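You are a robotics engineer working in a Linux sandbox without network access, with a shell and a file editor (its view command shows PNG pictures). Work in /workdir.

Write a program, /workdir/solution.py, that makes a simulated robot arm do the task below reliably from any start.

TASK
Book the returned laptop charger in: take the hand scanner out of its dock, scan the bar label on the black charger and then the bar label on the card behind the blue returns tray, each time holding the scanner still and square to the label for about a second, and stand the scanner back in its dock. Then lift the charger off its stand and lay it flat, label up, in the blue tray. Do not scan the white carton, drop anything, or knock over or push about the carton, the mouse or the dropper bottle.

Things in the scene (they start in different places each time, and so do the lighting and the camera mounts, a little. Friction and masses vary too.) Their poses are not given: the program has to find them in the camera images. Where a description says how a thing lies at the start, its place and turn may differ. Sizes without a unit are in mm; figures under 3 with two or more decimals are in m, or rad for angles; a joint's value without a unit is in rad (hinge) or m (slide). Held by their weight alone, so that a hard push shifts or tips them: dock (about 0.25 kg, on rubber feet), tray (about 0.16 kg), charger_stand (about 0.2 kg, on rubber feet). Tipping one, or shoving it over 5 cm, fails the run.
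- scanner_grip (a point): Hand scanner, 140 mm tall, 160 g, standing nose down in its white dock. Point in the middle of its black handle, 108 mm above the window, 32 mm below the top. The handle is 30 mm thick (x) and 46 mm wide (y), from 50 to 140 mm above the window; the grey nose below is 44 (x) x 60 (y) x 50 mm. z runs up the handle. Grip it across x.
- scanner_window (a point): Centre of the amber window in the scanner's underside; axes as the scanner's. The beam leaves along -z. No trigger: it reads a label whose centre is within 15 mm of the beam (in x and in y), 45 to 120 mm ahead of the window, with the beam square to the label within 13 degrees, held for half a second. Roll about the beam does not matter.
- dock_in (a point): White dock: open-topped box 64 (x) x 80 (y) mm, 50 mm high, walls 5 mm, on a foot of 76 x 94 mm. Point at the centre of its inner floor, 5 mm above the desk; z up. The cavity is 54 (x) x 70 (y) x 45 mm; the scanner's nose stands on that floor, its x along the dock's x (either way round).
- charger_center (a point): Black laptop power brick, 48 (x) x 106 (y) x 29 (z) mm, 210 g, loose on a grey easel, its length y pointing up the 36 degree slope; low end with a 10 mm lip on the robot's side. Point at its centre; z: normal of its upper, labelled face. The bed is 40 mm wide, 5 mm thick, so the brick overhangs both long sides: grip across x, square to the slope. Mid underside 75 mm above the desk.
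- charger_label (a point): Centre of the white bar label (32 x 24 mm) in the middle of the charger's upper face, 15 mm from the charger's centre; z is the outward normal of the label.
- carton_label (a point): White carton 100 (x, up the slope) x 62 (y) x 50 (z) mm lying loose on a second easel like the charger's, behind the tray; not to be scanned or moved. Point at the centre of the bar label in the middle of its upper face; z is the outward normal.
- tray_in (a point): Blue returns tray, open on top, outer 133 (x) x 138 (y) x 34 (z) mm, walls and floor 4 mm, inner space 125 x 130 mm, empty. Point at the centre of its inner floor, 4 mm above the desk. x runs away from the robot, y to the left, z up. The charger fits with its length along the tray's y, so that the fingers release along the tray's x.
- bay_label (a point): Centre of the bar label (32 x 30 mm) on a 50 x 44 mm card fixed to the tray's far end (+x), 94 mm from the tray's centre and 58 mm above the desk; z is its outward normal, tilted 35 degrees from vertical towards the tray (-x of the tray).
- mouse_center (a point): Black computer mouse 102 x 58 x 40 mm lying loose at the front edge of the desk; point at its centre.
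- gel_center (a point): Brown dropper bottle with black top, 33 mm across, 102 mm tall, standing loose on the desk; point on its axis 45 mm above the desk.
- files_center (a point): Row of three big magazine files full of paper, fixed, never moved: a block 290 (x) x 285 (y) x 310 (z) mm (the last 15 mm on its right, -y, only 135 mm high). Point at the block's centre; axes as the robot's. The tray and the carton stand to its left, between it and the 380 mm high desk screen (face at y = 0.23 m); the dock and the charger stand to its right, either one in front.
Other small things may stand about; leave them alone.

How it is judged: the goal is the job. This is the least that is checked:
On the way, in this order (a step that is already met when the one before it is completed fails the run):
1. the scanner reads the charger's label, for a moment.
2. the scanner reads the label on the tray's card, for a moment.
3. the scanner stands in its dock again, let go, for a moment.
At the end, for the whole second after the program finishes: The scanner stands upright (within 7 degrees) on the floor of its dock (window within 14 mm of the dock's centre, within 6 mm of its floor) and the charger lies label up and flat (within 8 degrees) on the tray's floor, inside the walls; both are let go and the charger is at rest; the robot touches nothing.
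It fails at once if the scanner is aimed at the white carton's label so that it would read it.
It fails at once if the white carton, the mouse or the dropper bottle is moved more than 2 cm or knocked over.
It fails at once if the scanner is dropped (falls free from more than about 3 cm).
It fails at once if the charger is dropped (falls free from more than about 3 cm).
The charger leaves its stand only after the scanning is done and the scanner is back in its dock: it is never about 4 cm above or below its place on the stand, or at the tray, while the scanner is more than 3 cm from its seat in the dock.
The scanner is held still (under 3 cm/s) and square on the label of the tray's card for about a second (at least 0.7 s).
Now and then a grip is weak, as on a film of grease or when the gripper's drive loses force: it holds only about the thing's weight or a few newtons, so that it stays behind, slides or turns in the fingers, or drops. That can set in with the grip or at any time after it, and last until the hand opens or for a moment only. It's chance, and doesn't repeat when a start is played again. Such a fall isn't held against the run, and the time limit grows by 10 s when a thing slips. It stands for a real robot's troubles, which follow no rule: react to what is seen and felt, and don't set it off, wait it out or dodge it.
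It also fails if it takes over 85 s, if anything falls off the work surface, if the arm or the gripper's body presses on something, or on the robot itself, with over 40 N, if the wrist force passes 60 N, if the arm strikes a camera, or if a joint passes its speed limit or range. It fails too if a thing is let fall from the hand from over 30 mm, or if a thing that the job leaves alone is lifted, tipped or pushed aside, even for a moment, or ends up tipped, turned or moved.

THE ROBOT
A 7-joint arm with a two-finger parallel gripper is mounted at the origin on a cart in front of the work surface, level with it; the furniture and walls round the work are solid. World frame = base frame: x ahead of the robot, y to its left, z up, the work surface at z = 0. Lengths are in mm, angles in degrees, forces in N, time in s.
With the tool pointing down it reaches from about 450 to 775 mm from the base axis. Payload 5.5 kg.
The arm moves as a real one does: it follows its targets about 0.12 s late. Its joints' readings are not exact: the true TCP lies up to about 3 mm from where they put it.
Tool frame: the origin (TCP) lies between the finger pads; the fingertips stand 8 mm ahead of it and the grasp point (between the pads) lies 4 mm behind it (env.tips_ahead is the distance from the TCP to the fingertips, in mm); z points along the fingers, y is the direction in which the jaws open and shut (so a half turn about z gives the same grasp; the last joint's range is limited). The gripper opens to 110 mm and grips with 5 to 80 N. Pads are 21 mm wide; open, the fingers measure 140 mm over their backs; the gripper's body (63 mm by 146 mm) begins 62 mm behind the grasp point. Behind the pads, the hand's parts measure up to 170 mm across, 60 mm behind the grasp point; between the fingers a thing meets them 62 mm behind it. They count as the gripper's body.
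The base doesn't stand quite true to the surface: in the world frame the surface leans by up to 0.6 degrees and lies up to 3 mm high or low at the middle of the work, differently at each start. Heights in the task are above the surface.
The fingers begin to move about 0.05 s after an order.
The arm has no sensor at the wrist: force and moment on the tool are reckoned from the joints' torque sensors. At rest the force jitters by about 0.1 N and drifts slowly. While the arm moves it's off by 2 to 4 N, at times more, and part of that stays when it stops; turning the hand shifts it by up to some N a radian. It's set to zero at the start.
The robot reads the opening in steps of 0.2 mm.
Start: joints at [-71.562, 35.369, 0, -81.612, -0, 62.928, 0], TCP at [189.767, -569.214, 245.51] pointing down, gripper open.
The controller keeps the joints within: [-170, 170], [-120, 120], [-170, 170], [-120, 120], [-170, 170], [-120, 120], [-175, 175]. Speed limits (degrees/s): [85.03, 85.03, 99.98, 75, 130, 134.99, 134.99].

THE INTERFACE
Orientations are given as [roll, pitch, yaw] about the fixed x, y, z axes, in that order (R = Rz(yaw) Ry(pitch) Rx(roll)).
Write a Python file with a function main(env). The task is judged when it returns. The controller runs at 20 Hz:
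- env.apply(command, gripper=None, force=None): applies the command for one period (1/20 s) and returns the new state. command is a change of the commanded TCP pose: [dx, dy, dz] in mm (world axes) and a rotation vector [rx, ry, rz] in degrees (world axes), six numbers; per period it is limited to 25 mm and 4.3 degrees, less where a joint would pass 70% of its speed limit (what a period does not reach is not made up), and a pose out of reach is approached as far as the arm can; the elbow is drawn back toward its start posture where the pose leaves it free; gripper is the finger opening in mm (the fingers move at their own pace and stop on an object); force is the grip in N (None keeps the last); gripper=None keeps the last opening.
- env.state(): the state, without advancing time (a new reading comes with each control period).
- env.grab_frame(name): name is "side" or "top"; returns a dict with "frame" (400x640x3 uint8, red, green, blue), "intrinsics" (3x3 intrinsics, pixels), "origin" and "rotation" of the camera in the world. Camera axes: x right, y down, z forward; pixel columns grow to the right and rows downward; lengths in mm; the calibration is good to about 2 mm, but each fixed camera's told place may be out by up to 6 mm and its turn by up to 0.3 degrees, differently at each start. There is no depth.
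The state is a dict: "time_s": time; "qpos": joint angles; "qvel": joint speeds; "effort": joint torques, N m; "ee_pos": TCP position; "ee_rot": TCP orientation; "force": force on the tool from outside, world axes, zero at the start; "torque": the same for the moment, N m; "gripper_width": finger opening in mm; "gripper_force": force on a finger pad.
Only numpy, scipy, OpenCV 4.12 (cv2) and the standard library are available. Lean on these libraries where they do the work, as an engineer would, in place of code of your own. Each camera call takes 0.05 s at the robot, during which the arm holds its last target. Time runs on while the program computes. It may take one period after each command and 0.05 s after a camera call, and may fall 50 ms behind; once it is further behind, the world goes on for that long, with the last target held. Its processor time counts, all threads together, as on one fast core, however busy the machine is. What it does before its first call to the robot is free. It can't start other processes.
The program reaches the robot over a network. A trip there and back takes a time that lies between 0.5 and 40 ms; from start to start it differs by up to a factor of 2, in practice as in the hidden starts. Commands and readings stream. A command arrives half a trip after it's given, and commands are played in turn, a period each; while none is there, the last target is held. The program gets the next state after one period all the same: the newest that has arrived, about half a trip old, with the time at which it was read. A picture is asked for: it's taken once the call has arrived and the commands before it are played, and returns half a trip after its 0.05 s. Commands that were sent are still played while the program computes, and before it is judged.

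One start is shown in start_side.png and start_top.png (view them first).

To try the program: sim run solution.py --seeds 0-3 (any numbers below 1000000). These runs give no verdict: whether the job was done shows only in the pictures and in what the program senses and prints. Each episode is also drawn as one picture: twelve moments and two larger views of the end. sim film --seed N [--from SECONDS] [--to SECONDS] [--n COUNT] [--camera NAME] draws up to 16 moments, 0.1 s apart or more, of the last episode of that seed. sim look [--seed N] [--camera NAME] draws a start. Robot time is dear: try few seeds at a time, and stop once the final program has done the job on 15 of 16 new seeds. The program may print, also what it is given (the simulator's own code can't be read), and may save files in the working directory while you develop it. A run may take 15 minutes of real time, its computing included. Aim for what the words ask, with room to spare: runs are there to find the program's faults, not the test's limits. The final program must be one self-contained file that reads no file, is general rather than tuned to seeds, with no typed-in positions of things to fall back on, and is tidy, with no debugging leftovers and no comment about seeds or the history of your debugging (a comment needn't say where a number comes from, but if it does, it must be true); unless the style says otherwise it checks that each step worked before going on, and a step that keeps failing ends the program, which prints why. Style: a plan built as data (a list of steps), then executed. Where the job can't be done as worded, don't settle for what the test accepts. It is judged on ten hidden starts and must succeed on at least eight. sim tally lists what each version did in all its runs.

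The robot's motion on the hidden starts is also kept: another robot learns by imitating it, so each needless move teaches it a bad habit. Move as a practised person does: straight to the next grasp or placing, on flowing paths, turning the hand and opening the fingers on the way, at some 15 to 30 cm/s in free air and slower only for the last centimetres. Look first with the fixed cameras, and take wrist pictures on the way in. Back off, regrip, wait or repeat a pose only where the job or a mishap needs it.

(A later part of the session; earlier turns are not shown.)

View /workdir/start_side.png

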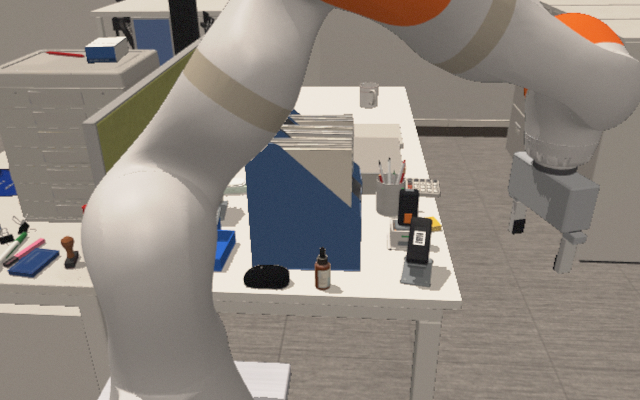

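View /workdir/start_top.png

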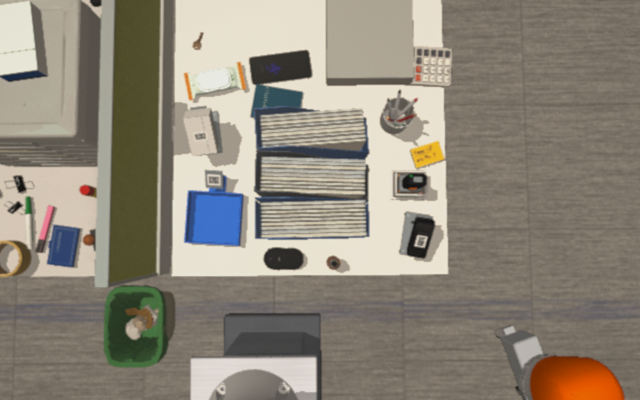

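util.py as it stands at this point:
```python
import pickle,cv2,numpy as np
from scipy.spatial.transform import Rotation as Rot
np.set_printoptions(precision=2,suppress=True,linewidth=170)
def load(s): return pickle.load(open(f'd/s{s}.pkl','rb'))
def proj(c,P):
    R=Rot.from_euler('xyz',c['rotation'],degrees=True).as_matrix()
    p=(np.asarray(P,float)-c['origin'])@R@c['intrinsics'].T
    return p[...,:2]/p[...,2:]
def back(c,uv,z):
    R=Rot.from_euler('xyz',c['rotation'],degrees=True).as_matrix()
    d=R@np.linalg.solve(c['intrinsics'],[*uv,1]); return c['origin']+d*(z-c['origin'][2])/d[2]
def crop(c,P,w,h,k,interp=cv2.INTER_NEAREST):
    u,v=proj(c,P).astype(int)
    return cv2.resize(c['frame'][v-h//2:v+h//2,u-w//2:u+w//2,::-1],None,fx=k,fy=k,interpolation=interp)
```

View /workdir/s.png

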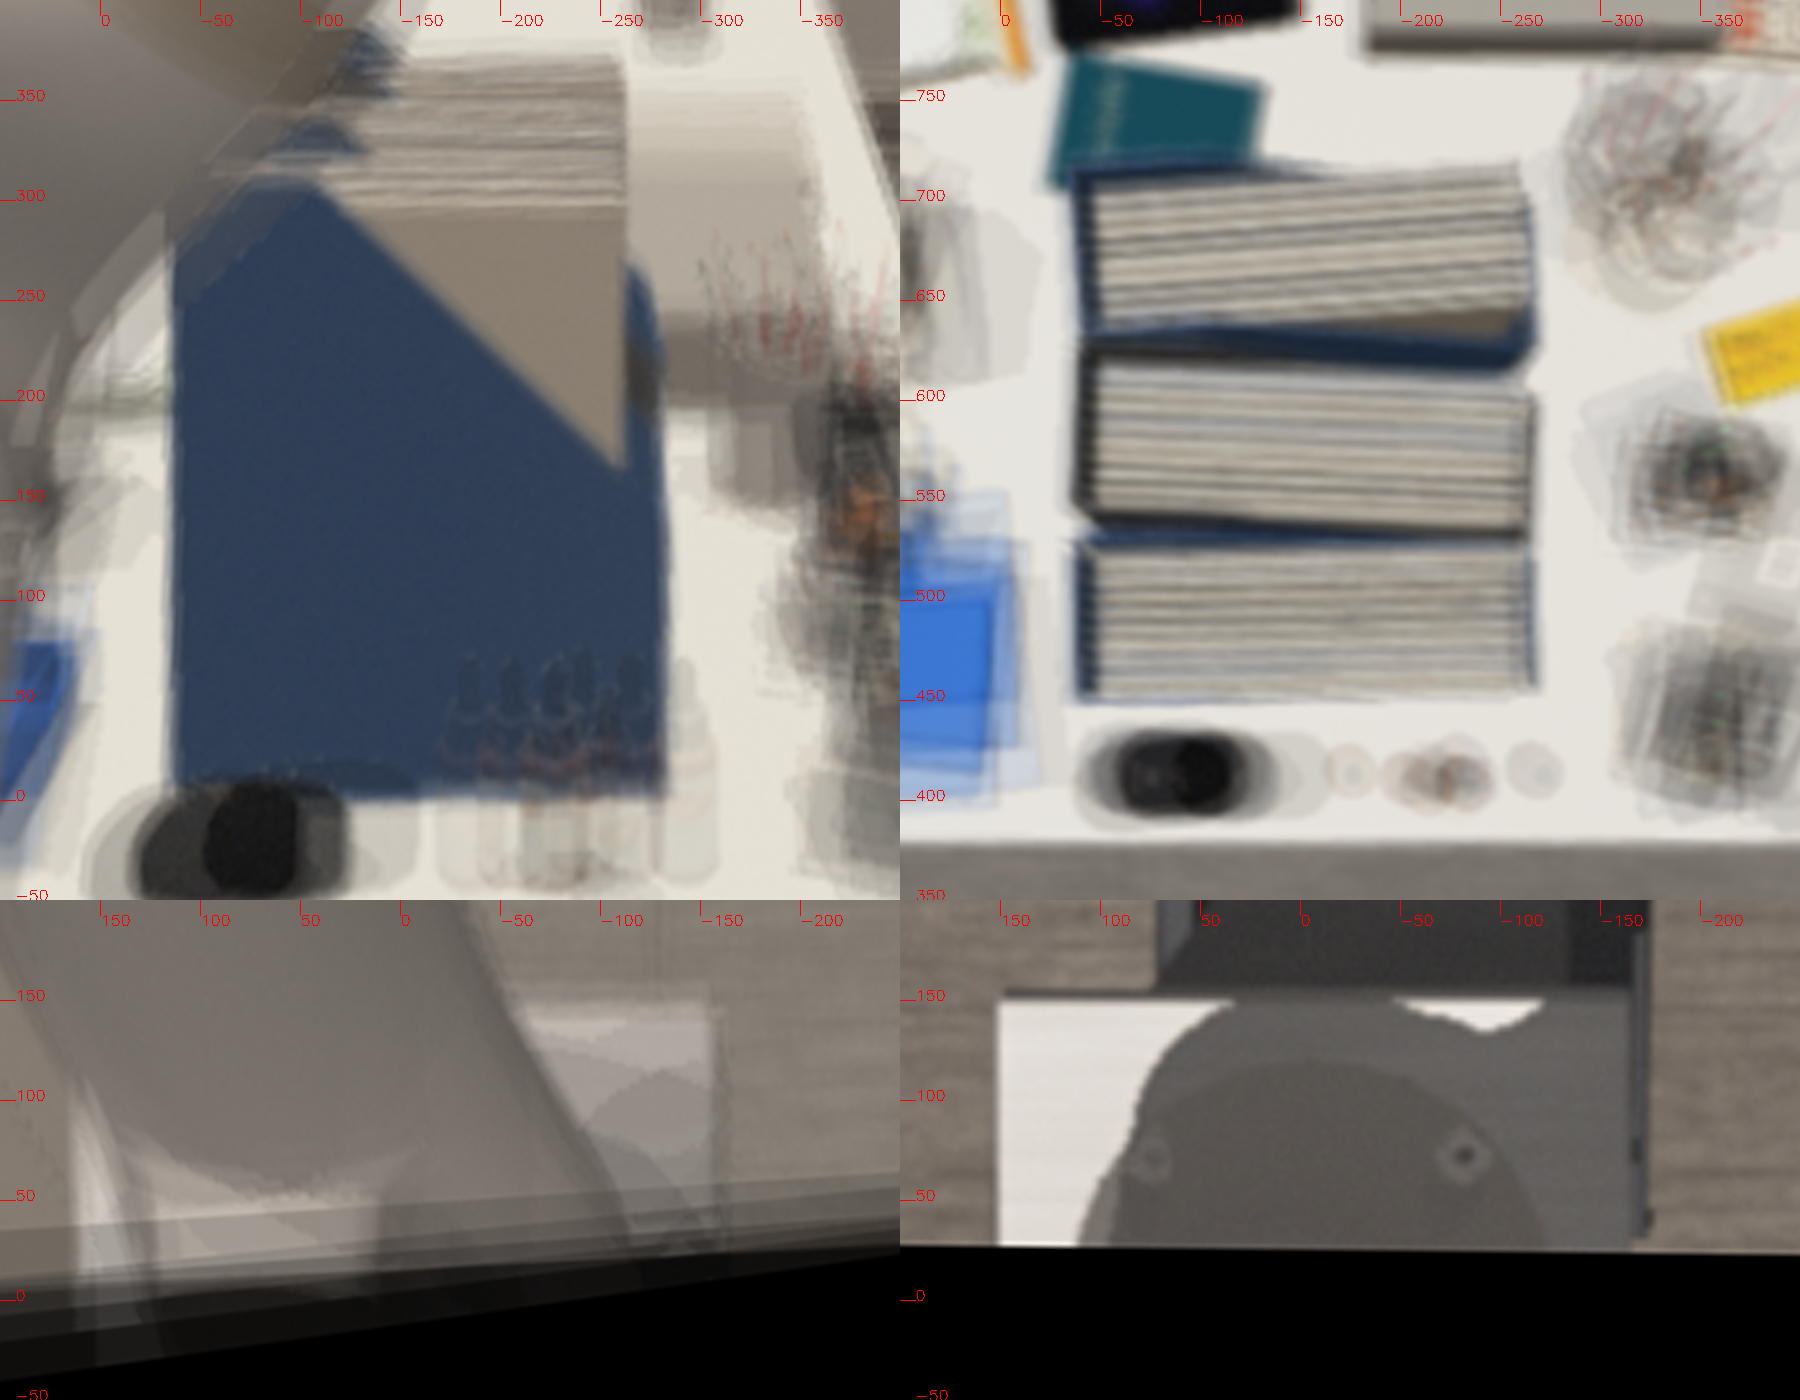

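```bash
cd /workdir; cat > p1.py <<'E'
"""Book a returned charger in: scan it and the tray's card, dock the scanner, lay the charger in the tray.

Lengths are in mm, angles in degrees, and poses are 4x4 matrices in the robot's base frame.
"""
from collections import namedtuple
from itertools import product

import cv2
import numpy as np
from scipy.interpolate import BSpline
from scipy.ndimage import gaussian_filter1d, map_coordinates, minimum_filter1d
from scipy.spatial.transform import Rotation

cv2.setNumThreads(1)


class Failure(Exception):
    """The job cannot go on; the message says why."""


# ---------------------------------------------------------------- geometry

def shift(x=0.0, y=0.0, z=0.0):
    pose = np.eye(4)
    pose[:3, 3] = x, y, z
    return pose


def turn(x=0.0, y=0.0, z=0.0):
    """Pose of a rotation vector."""
    pose = np.eye(4)
    pose[:3, :3] = cv2.Rodrigues(np.radians([x, y, z], dtype=float))[0]
    return pose


def pose_from(position, roll_pitch_yaw):
    pose = shift(*position)
    pose[:3, :3] = Rotation.from_euler("xyz", roll_pitch_yaw, degrees=True).as_matrix()
    return pose


def rotation_between(a, b):
    """Rotation vector, in world axes, that turns pose a into pose b."""
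    return Rotation.from_matrix(b[:3, :3] @ a[:3, :3].T).as_rotvec(degrees=True)


def moved(pose, points):
    return np.asarray(points, float) @ pose[:3, :3].T + pose[:3, 3]


def box(x, y, z, at=np.eye(4)):
    """Corners of a box (or of a rectangle, if one size is zero) centred on a pose."""
    return moved(at, np.unique(list(product((-x / 2, x / 2), (-y / 2, y / 2), (-z / 2, z / 2))), axis=0))


inv = np.linalg.inv

# ---------------------------------------------------------------- shapes of the things

# A convex part whose outline shows in a picture: corners of its core, radius of its rounded edges,
# and its shade against what surrounds it.
Part = namedtuple("Part", "corners radius shade")
DARK, EITHER, BRIGHT = 1, 0, -1

SCANNER_GRIP = 108.0
SCANNER_TOP = 140.0
DOCK_FLOOR = 5.0
HANDLE = Part(box(20, 36, 80, shift(z=95)), 5.0, DARK)
CAP = Part(box(16, 24, 0, shift(y=-1, z=SCANNER_TOP + 1)), 0.0, BRIGHT)

CHARGER_SLOPE = 36.0
CHARGER_LABEL = shift(z=15)
ON_EASEL = shift(z=75) @ turn(z=-90) @ turn(x=CHARGER_SLOPE) @ shift(z=14.5)
BRICK = Part(box(38, 96, 19), 5.0, DARK)
BRICK_LABEL = Part(box(24, 32, 0, CHARGER_LABEL), 0.0, BRIGHT)

TRAY_FLOOR = 4.0
CARD_LABEL = shift(94, 0, 58) @ turn(y=-35)
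TRAY = Part(box(133, 138, 34, shift(z=17)), 0.0, DARK)
TRAY_LABEL = Part(box(32, 30, 0, CARD_LABEL), 0.0, BRIGHT)

FILES_SIZE = np.array([290.0, 285.0, 310.0])

# Parts of the robot itself, which show how far the cameras' told poses are out.
PLATE_FRONT = np.array([[150.0, -145, 0], [150, 145, 0]])
PLATE_LEFT = np.array([[145.0, 158, 0], [50, 158, 0]])
PAD = Part(box(21, 0, 24, shift(z=-4)), 0.0, DARK)


# ---------------------------------------------------------------- seeing

class Picture:
    """One camera frame with its pose, corrected by an estimated error (shift, rotation vector)."""

    def __init__(self, shot, error=np.zeros(6)):
        self.colour = shot["frame"].astype(np.float32)
        self.red = np.ascontiguousarray(self.colour[..., 0])
        self.intrinsics = np.asarray(shot["intrinsics"], float)
        self.told = pose_from(shot["origin"], shot["rotation"])
        self.correct(error)

    def correct(self, error):
        self.pose = shift(*error[:3]) @ self.told @ turn(*error[3:])

    def project(self, points):
        seen = (np.asarray(points, float) - self.pose[:3, 3]) @ (self.pose[:3, :3] @ self.intrinsics.T)
        return seen[..., :2] / seen[..., 2:] - PIXEL_CENTRE

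    def pixels_per_mm(self, points):
        return self.intrinsics[0, 0] / ((points - self.pose[:3, 3]) @ self.pose[:3, 2])

    def plan_view(self, image, xs, ys, z):
        """The image resampled on the level plane at height z: rows along xs, columns along ys."""
        x, y = np.meshgrid(xs, ys, indexing="ij")
        uv = self.project(np.dstack([x, y, np.full(x.shape, z)])).astype(np.float32)
        return cv2.remap(image, uv[..., 0], uv[..., 1], cv2.INTER_LINEAR, borderMode=cv2.BORDER_REPLICATE)

    def covers(self, corners, pixels, margin):
        """Which pixels lie within margin of the outline of these corners, or inside it."""
        hull = cv2.convexHull(self.project(corners).astype(np.float32))
        return np.array([cv2.pointPolygonTest(hull, (float(u), float(v)), True) > -margin for u, v in pixels], bool)


PIXEL_CENTRE = 0.0
EDGE_SPACING = 3.0     # pixels between samples of an outline
MIN_CONTRAST = 5.0     # grey levels per pixel


class Outline:
    """Samples along the outline of a part, as one picture sees it at a pose."""

    def __init__(self, picture, part, pose, hidden_by=()):
        self.picture, self.part = picture, part
        uv = picture.project(moved(pose, part.corners))
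        ring = cv2.convexHull(uv.astype(np.float32), returnPoints=False).ravel()
        sides = [(0, 1)] if len(uv) == 2 else zip(ring, np.roll(ring, -1))
        points, normals = [np.empty((0, 3))], [np.empty((0, 2))]
        for a, b in sides:
            along = uv[b] - uv[a]
            length = np.hypot(*along)
            count = int(length / EDGE_SPACING)
            if count:
                share = (np.arange(count)[:, None] + 1.0) / (count + 1)
                points.append(part.corners[a] + share * (part.corners[b] - part.corners[a]))
                normals.append(np.tile([along[1] / length, -along[0] / length], (count, 1)))
        self.points, self.normals = np.vstack(points), np.vstack(normals)
        for corners in hidden_by:
            self.keep(~picture.covers(corners, self.pixels(pose), 1.5))

    def keep(self, chosen):
        self.points, self.normals = self.points[chosen], self.normals[chosen]

    def pixels(self, pose):
        world = moved(pose, self.points)
        grow = self.part.radius * self.picture.pixels_per_mm(world)
        return self.picture.project(world) + grow[:, None] * self.normals

    def slopes(self, pose, offsets):
        """Contrast of the expected kind across the outline, at these offsets from each sample."""
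        along = self.normals[:, ::-1] * [-1, 1]
        at = (self.pixels(pose)[:, None, None] + offsets[None, :, None, None] * self.normals[:, None, None]
              + np.array([-1.0, 0, 1])[:, None] * along[:, None, None])
        outer, inner = (map_coordinates(self.picture.red, np.moveaxis(at + side * self.normals[:, None, None], -1, 0)[::-1],
                                        order=1, mode="nearest").mean(2) for side in (0.6, -0.6))
        slope = (outer - inner) / 1.2
        return slope * self.part.shade if self.part.shade else np.abs(slope)

    def snap(self, pose, reach):
        """Find the picture's edge within reach pixels of each sample; returns the share found."""
        offsets = np.arange(-reach - 1, reach + 1.01, 0.25)
        slope = gaussian_filter1d(self.slopes(pose, offsets), 1.5, axis=1)
        peaks = (slope >= np.roll(slope, 1, 1)) & (slope >= np.roll(slope, -1, 1)) & (np.abs(offsets) <= reach)
        best = np.argmax(peaks * slope * np.exp(-0.5 * (offsets / reach) ** 2), axis=1)
        rows = np.arange(len(best))
        found = peaks[rows, best] & (slope[rows, best] > MIN_CONTRAST)
        weight = np.clip(slope - 0.6 * slope[rows, best, None], 0, None) * (np.abs(offsets - offsets[best, None]) <= 1)
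        offset = (weight @ offsets) / np.maximum(weight.sum(1), 1e-9)
        self.edges = (self.pixels(pose) + offset[:, None] * self.normals)[found]
        self.keep(found)
        return found.mean() if len(found) else 0.0

    def misfit(self, pose):
        return np.sum((self.pixels(pose) - self.edges) * self.normals, axis=1)
E
cat > p2.py <<'E'


PLAN_STEP = 2.0
EDGE_NOISE = 0.4       # pixels


def fit_edges(model, spread, reaches):
    """Fit a model's parameters, which start at zero and are expected within spread, to the pictures' edges.

    model(parameters) gives {name: (picture, part, pose, hidden_by)}.
    Returns the parameters and, by name, the share of each outline that lies on an edge.
    """
    estimate = np.zeros(len(spread))
    for reach in reaches:
        start = model(estimate)
        outlines = {name: Outline(*view) for name, view in start.items()}
        found = {name: outlines[name].snap(view[2], reach) for name, view in start.items()}

        def misfits(parameters):
            return [outlines[name].misfit(view[2]) for name, view in model(parameters).items()]

        base = np.concatenate(misfits(estimate))
        jacobian = np.array([np.concatenate(misfits(estimate + 0.01 * step)) - base
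                             for step in np.diag(spread)]).T / 0.01
        change = np.zeros(len(spread))
        for scale in np.geomspace(max(reach, 2.0), 0.6, 8):
            weight = 1 / (1 + ((base + jacobian @ change) / scale) ** 2) / EDGE_NOISE ** 2
            change = -np.linalg.solve(jacobian.T * weight @ jacobian + np.eye(len(spread)),
                                      jacobian.T * weight @ base + estimate / spread)
        estimate = estimate + change * spread
    fitting = {name: found[name] * np.mean(np.abs(misfit) < 1) if len(misfit) else 0.0
               for name, misfit in zip(outlines, misfits(estimate))}
    return estimate, fitting


def plan_axes(low, high):
    return [np.arange(a, b, PLAN_STEP) for a, b in zip(low, high)]


def match_from_above(top, image, low, high, height, layers, yaws, border=0.0):
    """Best place (x, y, yaw) and score, between low and high, for a pattern seen from above.

    The pattern is given as layers (corners in the thing's frame, shade 0..1) on a ground of shade 0;
    only the pixels within border of it count.
    """
    xs, ys = plan_axes(low, high)
    view = top.plan_view(image, xs, ys, height)
    middle = shift(xs.mean(), ys.mean())
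    eye = top.pose[:3, 3]
    best = (-np.inf, None)
    for yaw in yaws:
        flat = []
        for corners, _ in layers:
            rays = moved(middle @ turn(z=yaw), corners) - eye
            flat.append((eye + rays * (height - eye[2]) / rays[:, 2:] - middle[:3, 3])[:, :2] / PLAN_STEP)
        half = np.ceil(np.abs(np.vstack(flat)).max(0) + border / PLAN_STEP + 1).astype(int)
        pattern, mask = np.zeros((2, *(2 * half + 1)), np.uint8)
        for points, (_, shade) in zip(flat, layers):
            hull = cv2.convexHull(np.round(16 * (points + half)[:, ::-1]).astype(np.int32))
            cv2.fillConvexPoly(pattern, hull, int(255 * shade), cv2.LINE_AA, 4)
            cv2.fillConvexPoly(mask, hull, 1, cv2.LINE_8, 4)
        mask = cv2.dilate(mask, np.ones((2 * int(border / PLAN_STEP) + 1,) * 2, np.uint8)).astype(np.float32)
        pattern = cv2.GaussianBlur(pattern.astype(np.float32), (0, 0), 0.7)
        pattern = (pattern - (pattern * mask).sum() / mask.sum()) * mask
        sums = [cv2.matchTemplate(a, b, cv2.TM_CCORR) for a, b in ((view, pattern), (view, mask), (view ** 2, mask))]
        variance = np.maximum(sums[2] - sums[1] ** 2 / mask.sum(), 0) + mask.sum() * MIN_CONTRAST ** 2
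        scores = sums[0] / np.sqrt(variance) / np.linalg.norm(pattern)
        row, column = np.unravel_index(np.argmax(scores), scores.shape)
        if scores[row, column] > best[0]:
            best = (scores[row, column], np.array([xs[row + half[0]], ys[column + half[1]], yaw]))
    return best[1], best[0]


def find_files(top):
    """Centre (x, y) of the magazine files, from the stripes that their paper shows from above."""
    xs, ys = plan_axes((300, -600), (900, 230))
    view = top.plan_view(top.red, xs, ys, FILES_SIZE[2] - 10)
    stripes = np.abs(cv2.Sobel(view, cv2.CV_32F, 0, 2)) - np.abs(cv2.Sobel(view, cv2.CV_32F, 2, 0))
    score = cv2.blur(np.clip(stripes, -20, 20), (int(220 / PLAN_STEP), int(270 / PLAN_STEP)))
    row, column = np.unravel_index(np.argmax(score), score.shape)
    return np.array([xs[row], ys[column]])


def darkness(top):
    return -40 * np.log(top.colour.max(2) + 10)


def blueness(top):
    return np.clip(top.colour[..., 2] - top.colour[..., 0], 0, 60)


SCANNER_PATTERN = [(box(28, 44, 88, shift(z=DOCK_FLOOR + 95)), 1.0), (moved(shift(z=DOCK_FLOOR), CAP.corners), 0.2)]
CHARGER_PATTERN = [(box(46, 102, 25), 1.0), (BRICK_LABEL.corners, 0.0), (box(13, 24, 0, CHARGER_LABEL), 0.35)]


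def standing(x, y, yaw, z=0.0):
    return shift(x, y, z) @ turn(z=yaw)


Scene = namedtuple("Scene", "scanner charger tray files errors")


def survey(top, side, hand, opening):
    """Locate the things, and the cameras' errors, in one joint fit to both pictures."""
    files = find_files(top)
    right = (300, -600), (780, files[1] - 100)
    left = (300, files[1] + 100), (750, 260)
    on_easel = [(moved(ON_EASEL, corners), shade) for corners, shade in CHARGER_PATTERN]
    rough = {
        "scanner": match_from_above(top, darkness(top), *right, 130, SCANNER_PATTERN, range(-40, 41, 8), 4),
        "charger": match_from_above(top, darkness(top), *right, 95, on_easel, range(-40, 41, 5), 4),
        "tray": match_from_above(top, blueness(top), *left, 25, [(TRAY.corners, 1.0)], range(-24, 25, 4), 10),
    }
    print(rough) #DEV
    for name, (_, score) in rough.items():
        if score < 0.5:
            raise Failure(f"the {name} cannot be found in the top picture")
    far_side = np.sign(hand[:3, 1] @ side.pose[:3, 2])
    pad = hand @ shift(y=far_side * opening / 2)

    def plate(error):
        top.correct(error)
        return {"plate front": (top, Part(PLATE_FRONT, 0.0, BRIGHT * PLATE_SIGN), np.eye(4), ()),
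                "plate left": (top, Part(PLATE_LEFT, 0.0, EITHER), np.eye(4), ())}

    def finger(error, hand_error=np.zeros(3)):
        side.correct(error)
        return {"pad": (side, PAD, shift(*hand_error) @ pad, ())}

    camera_spread = [3.0, 3.0, 3.0, 0.13, 0.13, 0.13]
    told_top = top.pose
    top_error, _ = fit_edges(plate, np.array(camera_spread), (6, 2))
    side_error, _ = fit_edges(finger, np.array(camera_spread), (5, 2))
    places = {}
    for name, (place, _) in rough.items():
        ray = top.pose[:3, :3] @ told_top[:3, :3].T @ (np.array([*place[:2], 80]) - told_top[:3, 3])
        places[name] = np.array([*(top.pose[:3, 3] + ray * (80 - top.pose[2, 3]) / ray[2])[:2], place[2]])

    def things(p):
        scanner = standing(*(places["scanner"] + p[15:18]), DOCK_FLOOR + p[24])
        charger = standing(*(places["charger"] + p[18:21]), p[24] + p[25]) @ ON_EASEL
        return scanner, charger, standing(*(places["tray"] + p[21:24]), p[26])

    def everything(p):
        scanner, charger, tray = things(p)
        handle, brick = box(30, 46, 90, scanner @ shift(z=95)), box(48, 106, 29, charger)
        before_scanner, before_charger = ((), (handle,)) if scanner[0, 3] < charger[0, 3] else ((brick,), ())
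        return {**plate(top_error + p[:6]), **finger(side_error + p[6:12], p[12:15]),
                "handle": (top, HANDLE, scanner, ()), "cap": (top, CAP, scanner, ()),
                "handle from the side": (side, HANDLE, scanner, before_scanner),
                "brick": (top, BRICK, charger, ()), "label": (top, BRICK_LABEL, charger, ()),
                "brick from the side": (side, BRICK, charger, before_charger),
                "label from the side": (side, BRICK_LABEL, charger, before_charger),
                "tray": (top, TRAY, tray, ()), "card": (top, TRAY_LABEL, tray, ())}

    spread = np.array(camera_spread * 2 + [1.0] * 3 + [10.0] * 9 + [2.5, 1.0, 2.5])
    p, fitting = fit_edges(everything, spread, (3, 2, 1.5))
    global DEV; DEV = everything, p, fitting #DEV
    for name in ("handle", "brick", "label", "tray"):
        if fitting[name] < 0.4:
            raise Failure(f"the outline of the {name} does not fit the top picture")
    return Scene(*things(p), files, {"top": top_error + p[:6], "side": side_error + p[6:12]})
PLATE_SIGN=1
E
cat > vis.py <<'E'
from util import *
import sys,time
exec(open('p1.py').read()+open('p2.py').read())
def draw(pic,views,P,w,h,k):
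    u,v=pic.project(P).astype(int); u-=w//2; v-=h//2; v=min(v,400-h)
    im=cv2.resize(pic.colour[v:v+h,u:u+w,::-1].astype('u1'),None,fx=k,fy=k,interpolation=cv2.INTER_CUBIC)
    im=(255*(im/255)**.7).astype('u1')
    for n,vw in views.items():
        if vw[0] is not pic: continue
        o=Outline(*vw)
        for q in o.pixels(vw[2]): cv2.circle(im,tuple(((q-[u,v]+.5)*k).astype(int)),2,(0,0,255),-1)
        o.snap(vw[2],1.5)
        for q in o.edges: cv2.circle(im,tuple(((q-[u,v]+.5)*k).astype(int)),1,(0,255,0),-1)
    return im
rows=[];ST={}
seeds=eval(sys.argv[1])
for s in seeds:
    d=load(s); top,side=Picture(d['top']),Picture(d['side']); st=d['s']
    t=time.process_time()
    sc=survey(top,side,pose_from(st['ee_pos'],st['ee_rot']),st['gripper_width'])
    f,p,fit=DEV; V=f(p)
    yaw=lambda T:np.degrees(np.arctan2(T[1,0],T[0,0]))
    print(s,'%.2f'%(time.process_time()-t),sc.files,sc.scanner[:3,3],round(yaw(sc.scanner),1),sc.charger[:3,3],round(yaw(sc.charger)+90,1),sc.tray[:3,3],round(yaw(sc.tray),1),sc.errors, p[12:15])
    print('   ',{k:round(float(v),2) for k,v in fit.items()})
    for n,vw in V.items():
        o=Outline(*vw); o.snap(vw[2],1.5); m=o.misfit(vw[2]); nn=o.normals
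        ST.setdefault(n,[]).append([np.median(m[nn@e>.7]) if (nn@e>.7).any() else np.nan for e in ([-1,0],[1,0],[0,-1],[0,1])])
    rows.append(np.hstack([draw(top,V,sc.scanner[:3,3]+[0,0,80],44,56,7),draw(top,V,sc.charger[:3,3],44,56,7),draw(side,V,sc.scanner[:3,3]+[0,0,80],44,56,7),draw(side,V,sc.charger[:3,3],44,56,7),draw(side,V,V['pad'][2][:3,3],24,56,7),draw(top,V,sc.tray[:3,3]+[25,0,0],70,98,4),draw(top,V,[110,130,0],50,98,4)]))
for n,v in ST.items(): print(n,'L R U D',np.nanmean(v,0),np.nanstd(v,0))
cv2.imwrite('t.png',np.vstack(rows[:4])); cv2.imwrite('s.png',np.vstack(rows[-4:]))
E
python3 -W ignore vis.py 'range(8)'
```

View /workdir/t.png

```text
{'scanner': (array([ 590., -394.,   16.]), np.float32(0.7196306)), 'charger': (array([ 430., -388.,   15.]), np.float32(0.7903048)), 'tray': (array([478.,  94.,   4.]), np.float32(0.90767133))}
0 0.25 [ 586. -152.] [ 588.   -400.51    3.95] -1.6 [ 416.28 -394.56   87.44] 11.3 [469.53  90.76  -1.09] 2.9 {'top': array([-2.86, -1.88,  3.52, -0.16,  0.03, -0.31]), 'side': array([-3.08, -3.26,  5.24,  0.16,  0.12, -0.11])} [-0.53 -1.   -0.16]
    {'plate front': 0.19, 'plate left': 1.0, 'pad': 0.79, 'handle': 0.71, 'cap': 0.8, 'handle from the side': 0.91, 'brick': 0.84, 'label': 0.83, 'brick from the side': 0.87, 'label from the side': 1.0, 'tray': 0.9, 'card': 0.77}
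{'scanner': (array([ 438., -400.,   -8.]), np.float32(0.7238322)), 'charger': (array([ 590., -376.,   25.]), np.float32(0.81816757)), 'tray': (array([452., 112.,  -4.]), np.float32(0.90064484))}
1 0.29 [ 582. -144.] [ 438.22 -414.66    3.15] -11.8 [ 584.07 -392.47   84.47] 21.7 [450.88 104.78  -2.49] -4.0 {'top': array([ 0.1 , -3.8 ,  9.65,  0.03,  0.19, -0.15]), 'side': array([-2.14, -0.09,  1.09, -0.02, -0.1 ,  0.  ])} [-0.32  0.15 -0.45]
    {'plate front': 0.22, 'plate left': 1.0, 'pad': 0.79, 'handle': 0.94, 'cap': 1.0, 'handle from the side': 0.97, 'brick': 1.0, 'label': 1.0, 'brick from the side': 0.93, 'label from the side': 1.0, 'tray': 0.94, 'card': 0.77}
{'scanner': (array([ 590., -402.,  -16.]), np.float32(0.6997678)), 'charger': (array([ 440., -410.,   -5.]), np.float32(0.78249806)), 'tray': (array([454.,  88.,   8.]), np.float32(0.9072259))}
2 0.27 [ 584. -152.] [ 584.79 -407.52    2.54] -18.7 [ 423.77 -416.1    85.17] -3.3 [444.51  84.47  -2.02] 6.8 {'top': array([-3.12, -2.29,  8.86, -0.19,  0.08, -0.15]), 'side': array([-4.32, -4.25, -0.57, -0.01,  0.19,  0.05])} [-0.1   0.64 -0.35]
    {'plate front': 0.22, 'plate left': 1.0, 'pad': 0.79, 'handle': 0.81, 'cap': 1.0, 'handle from the side': 0.23, 'brick': 0.91, 'label': 0.92, 'brick from the side': 0.15, 'label from the side': 0.5, 'tray': 1.0, 'card': 0.75}
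{'scanner': (array([ 574., -382.,    0.]), np.float32(0.6762173)), 'charger': (array([ 426., -456.,   -5.]), np.float32(0.70280033)), 'tray': (array([474., 112.,  -8.]), np.float32(0.88682425))}
3 0.26 [ 582. -156.] [ 584.03 -382.43   -2.12] 6.7 [ 424.25 -455.97   78.52] 0.3 [482.4 118.7  -4.3] -5.7 {'top': array([ 4.97,  1.69, 10.95,  0.14, -0.12,  0.02]), 'side': array([-2.52, -1.66, -0.64,  0.02,  0.03,  0.07])} [0.15 0.2  0.43]
    {'plate front': 0.24, 'plate left': 1.0, 'pad': 0.86, 'handle': 0.73, 'cap': 0.9, 'handle from the side': 0.39, 'brick': 1.0, 'label': 1.0, 'brick from the side': 1.0, 'label from the side': 1.0, 'tray': 0.99, 'card': 0.75}
{'scanner': (array([ 578., -406.,   -8.]), np.float32(0.69009113)), 'charger': (array([ 444., -436.,  -20.]), np.float32(0.79364794)), 'tray': (array([436., 110.,   4.]), np.float32(0.9067278))}
4 0.22 [ 580. -150.] [ 582.02 -413.14    5.53] -10.0 [ 437.29 -440.57   89.57] -16.2 [435.89 104.77  -5.25] 3.0 {'top': array([ 0.5 , -2.64,  8.73,  0.03,  0.06, -0.4 ]), 'side': array([-2.28, -0.26,  1.87,  0.07,  0.11, -0.07])} [-0.69 -1.2  -0.31]
    {'plate front': 0.22, 'plate left': 1.0, 'pad': 0.79, 'handle': 0.82, 'cap': 1.0, 'handle from the side': 1.0, 'brick': 1.0, 'label': 1.0, 'brick from the side': 0.87, 'label from the side': 1.0, 'tray': 0.94, 'card': 0.77}
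{'scanner': (array([ 584., -394.,    8.]), np.float32(0.7641277)), 'charger': (array([ 446., -386.,  -10.]), np.float32(0.78472495)), 'tray': (array([512., 100.,   4.]), np.float32(0.9064831))}
5 0.24 [ 578. -152.] [ 584.24 -402.35    2.33] 0.5 [ 433.95 -390.32   85.41] -11.7 [508.38  97.79  -5.19] 3.2 {'top': array([-1.17, -1.18,  9.24, -0.1 ,  0.04, -0.17]), 'side': array([-4.52, -0.63,  0.1 , -0.01,  0.09, -0.06])} [-0.53 -1.2   0.03]
    {'plate front': 0.27, 'plate left': 1.0, 'pad': 0.93, 'handle': 0.81, 'cap': 0.9, 'handle from the side': 1.0, 'brick': 1.0, 'label': 1.0, 'brick from the side': 0.82, 'label from the side': 1.0, 'tray': 1.0, 'card': 0.75}
{'scanner': (array([ 592., -404.,   -8.]), np.float32(0.66772306)), 'charger': (array([ 460., -412.,  -15.]), np.float32(0.8269052)), 'tray': (array([476., 106.,  -4.]), np.float32(0.9147687))}
6 0.23 [ 584. -154.] [ 590.77 -406.17    4.71] -5.2 [ 448.87 -409.55   88.19] -14.7 [470.7  107.01  -1.45] -5.2 {'top': array([-0.56,  0.39,  5.27, -0.09, -0.03, -0.1 ]), 'side': array([-6.23, -1.59, -1.21, -0.11,  0.09, -0.01])} [-0.43 -0.58 -0.29]
    {'plate front': 0.22, 'plate left': 1.0, 'pad': 0.79, 'handle': 0.76, 'cap': 0.9, 'handle from the side': 1.0, 'brick': 0.88, 'label': 1.0, 'brick from the side': 0.84, 'label from the side': 1.0, 'tray': 0.94, 'card': 0.75}
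{'scanner': (array([ 424., -400.,  -16.]), np.float32(0.6818839)), 'charger': (array([ 546., -440.,  -15.]), np.float32(0.8033106)), 'tray': (array([486.,  92.,  -4.]), np.float32(0.9206519))}
7 0.24 [ 582. -154.] [ 428.05 -405.38   -1.51] -18.8 [ 543.75 -441.86   81.3 ] -13.7 [493.01  91.25  -3.62] -4.4 {'top': array([ 2.91, -0.97,  8.4 ,  0.16, -0.02,  0.05]), 'side': array([-0.32, -4.58,  0.43,  0.04,  0.1 , -0.02])} [0.39 0.82 0.55]
    {'plate front': 0.3, 'plate left': 1.0, 'pad': 0.79, 'handle': 0.94, 'cap': 1.0, 'handle from the side': 0.72, 'brick': 0.94, 'label': 0.92, 'brick from the side': 1.0, 'label from the side': 1.0, 'tray': 0.96, 'card': 0.77}
plate front L R U D [ nan  nan  nan 0.04] [ nan  nan  nan 0.05]
plate left L R U D [ nan 0.01  nan  nan] [ nan 0.03  nan  nan]
pad L R U D [-0.26 -0.3  -0.56 -1.19] [0.07 0.05 0.46 0.48]
handle L R U D [ 0.41  0.19 -0.12  0.37] [0.2  0.15 0.25 0.34]
cap L R U D [0.46 0.64 0.71 0.34] [0.18 0.21 0.24 0.41]
handle from the side L R U D [ 0.18  0.33  0.12 -0.39] [0.47 0.52 0.26 0.27]
brick L R U D [0.51 0.4  0.6  0.27] [0.14 0.15 0.38 0.2 ]
label L R U D [-0.41 -0.8  -0.51 -0.83] [0.15 0.11 0.16 0.15]
brick from the side L R U D [0.12 0.25 0.35 1.04] [0.58 0.26 0.11 0.24]
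label from the side L R U D [-0.32 -0.4  -0.44 -0.31] [0.07 0.23 0.21 0.21]
tray L R U D [0.19 0.1  0.1  0.  ] [0.12 0.31 0.1  0.08]
card L R U D [-0.75 -1.28 -0.38  0.09] [0.16 0.27 0.18 0.19]
```

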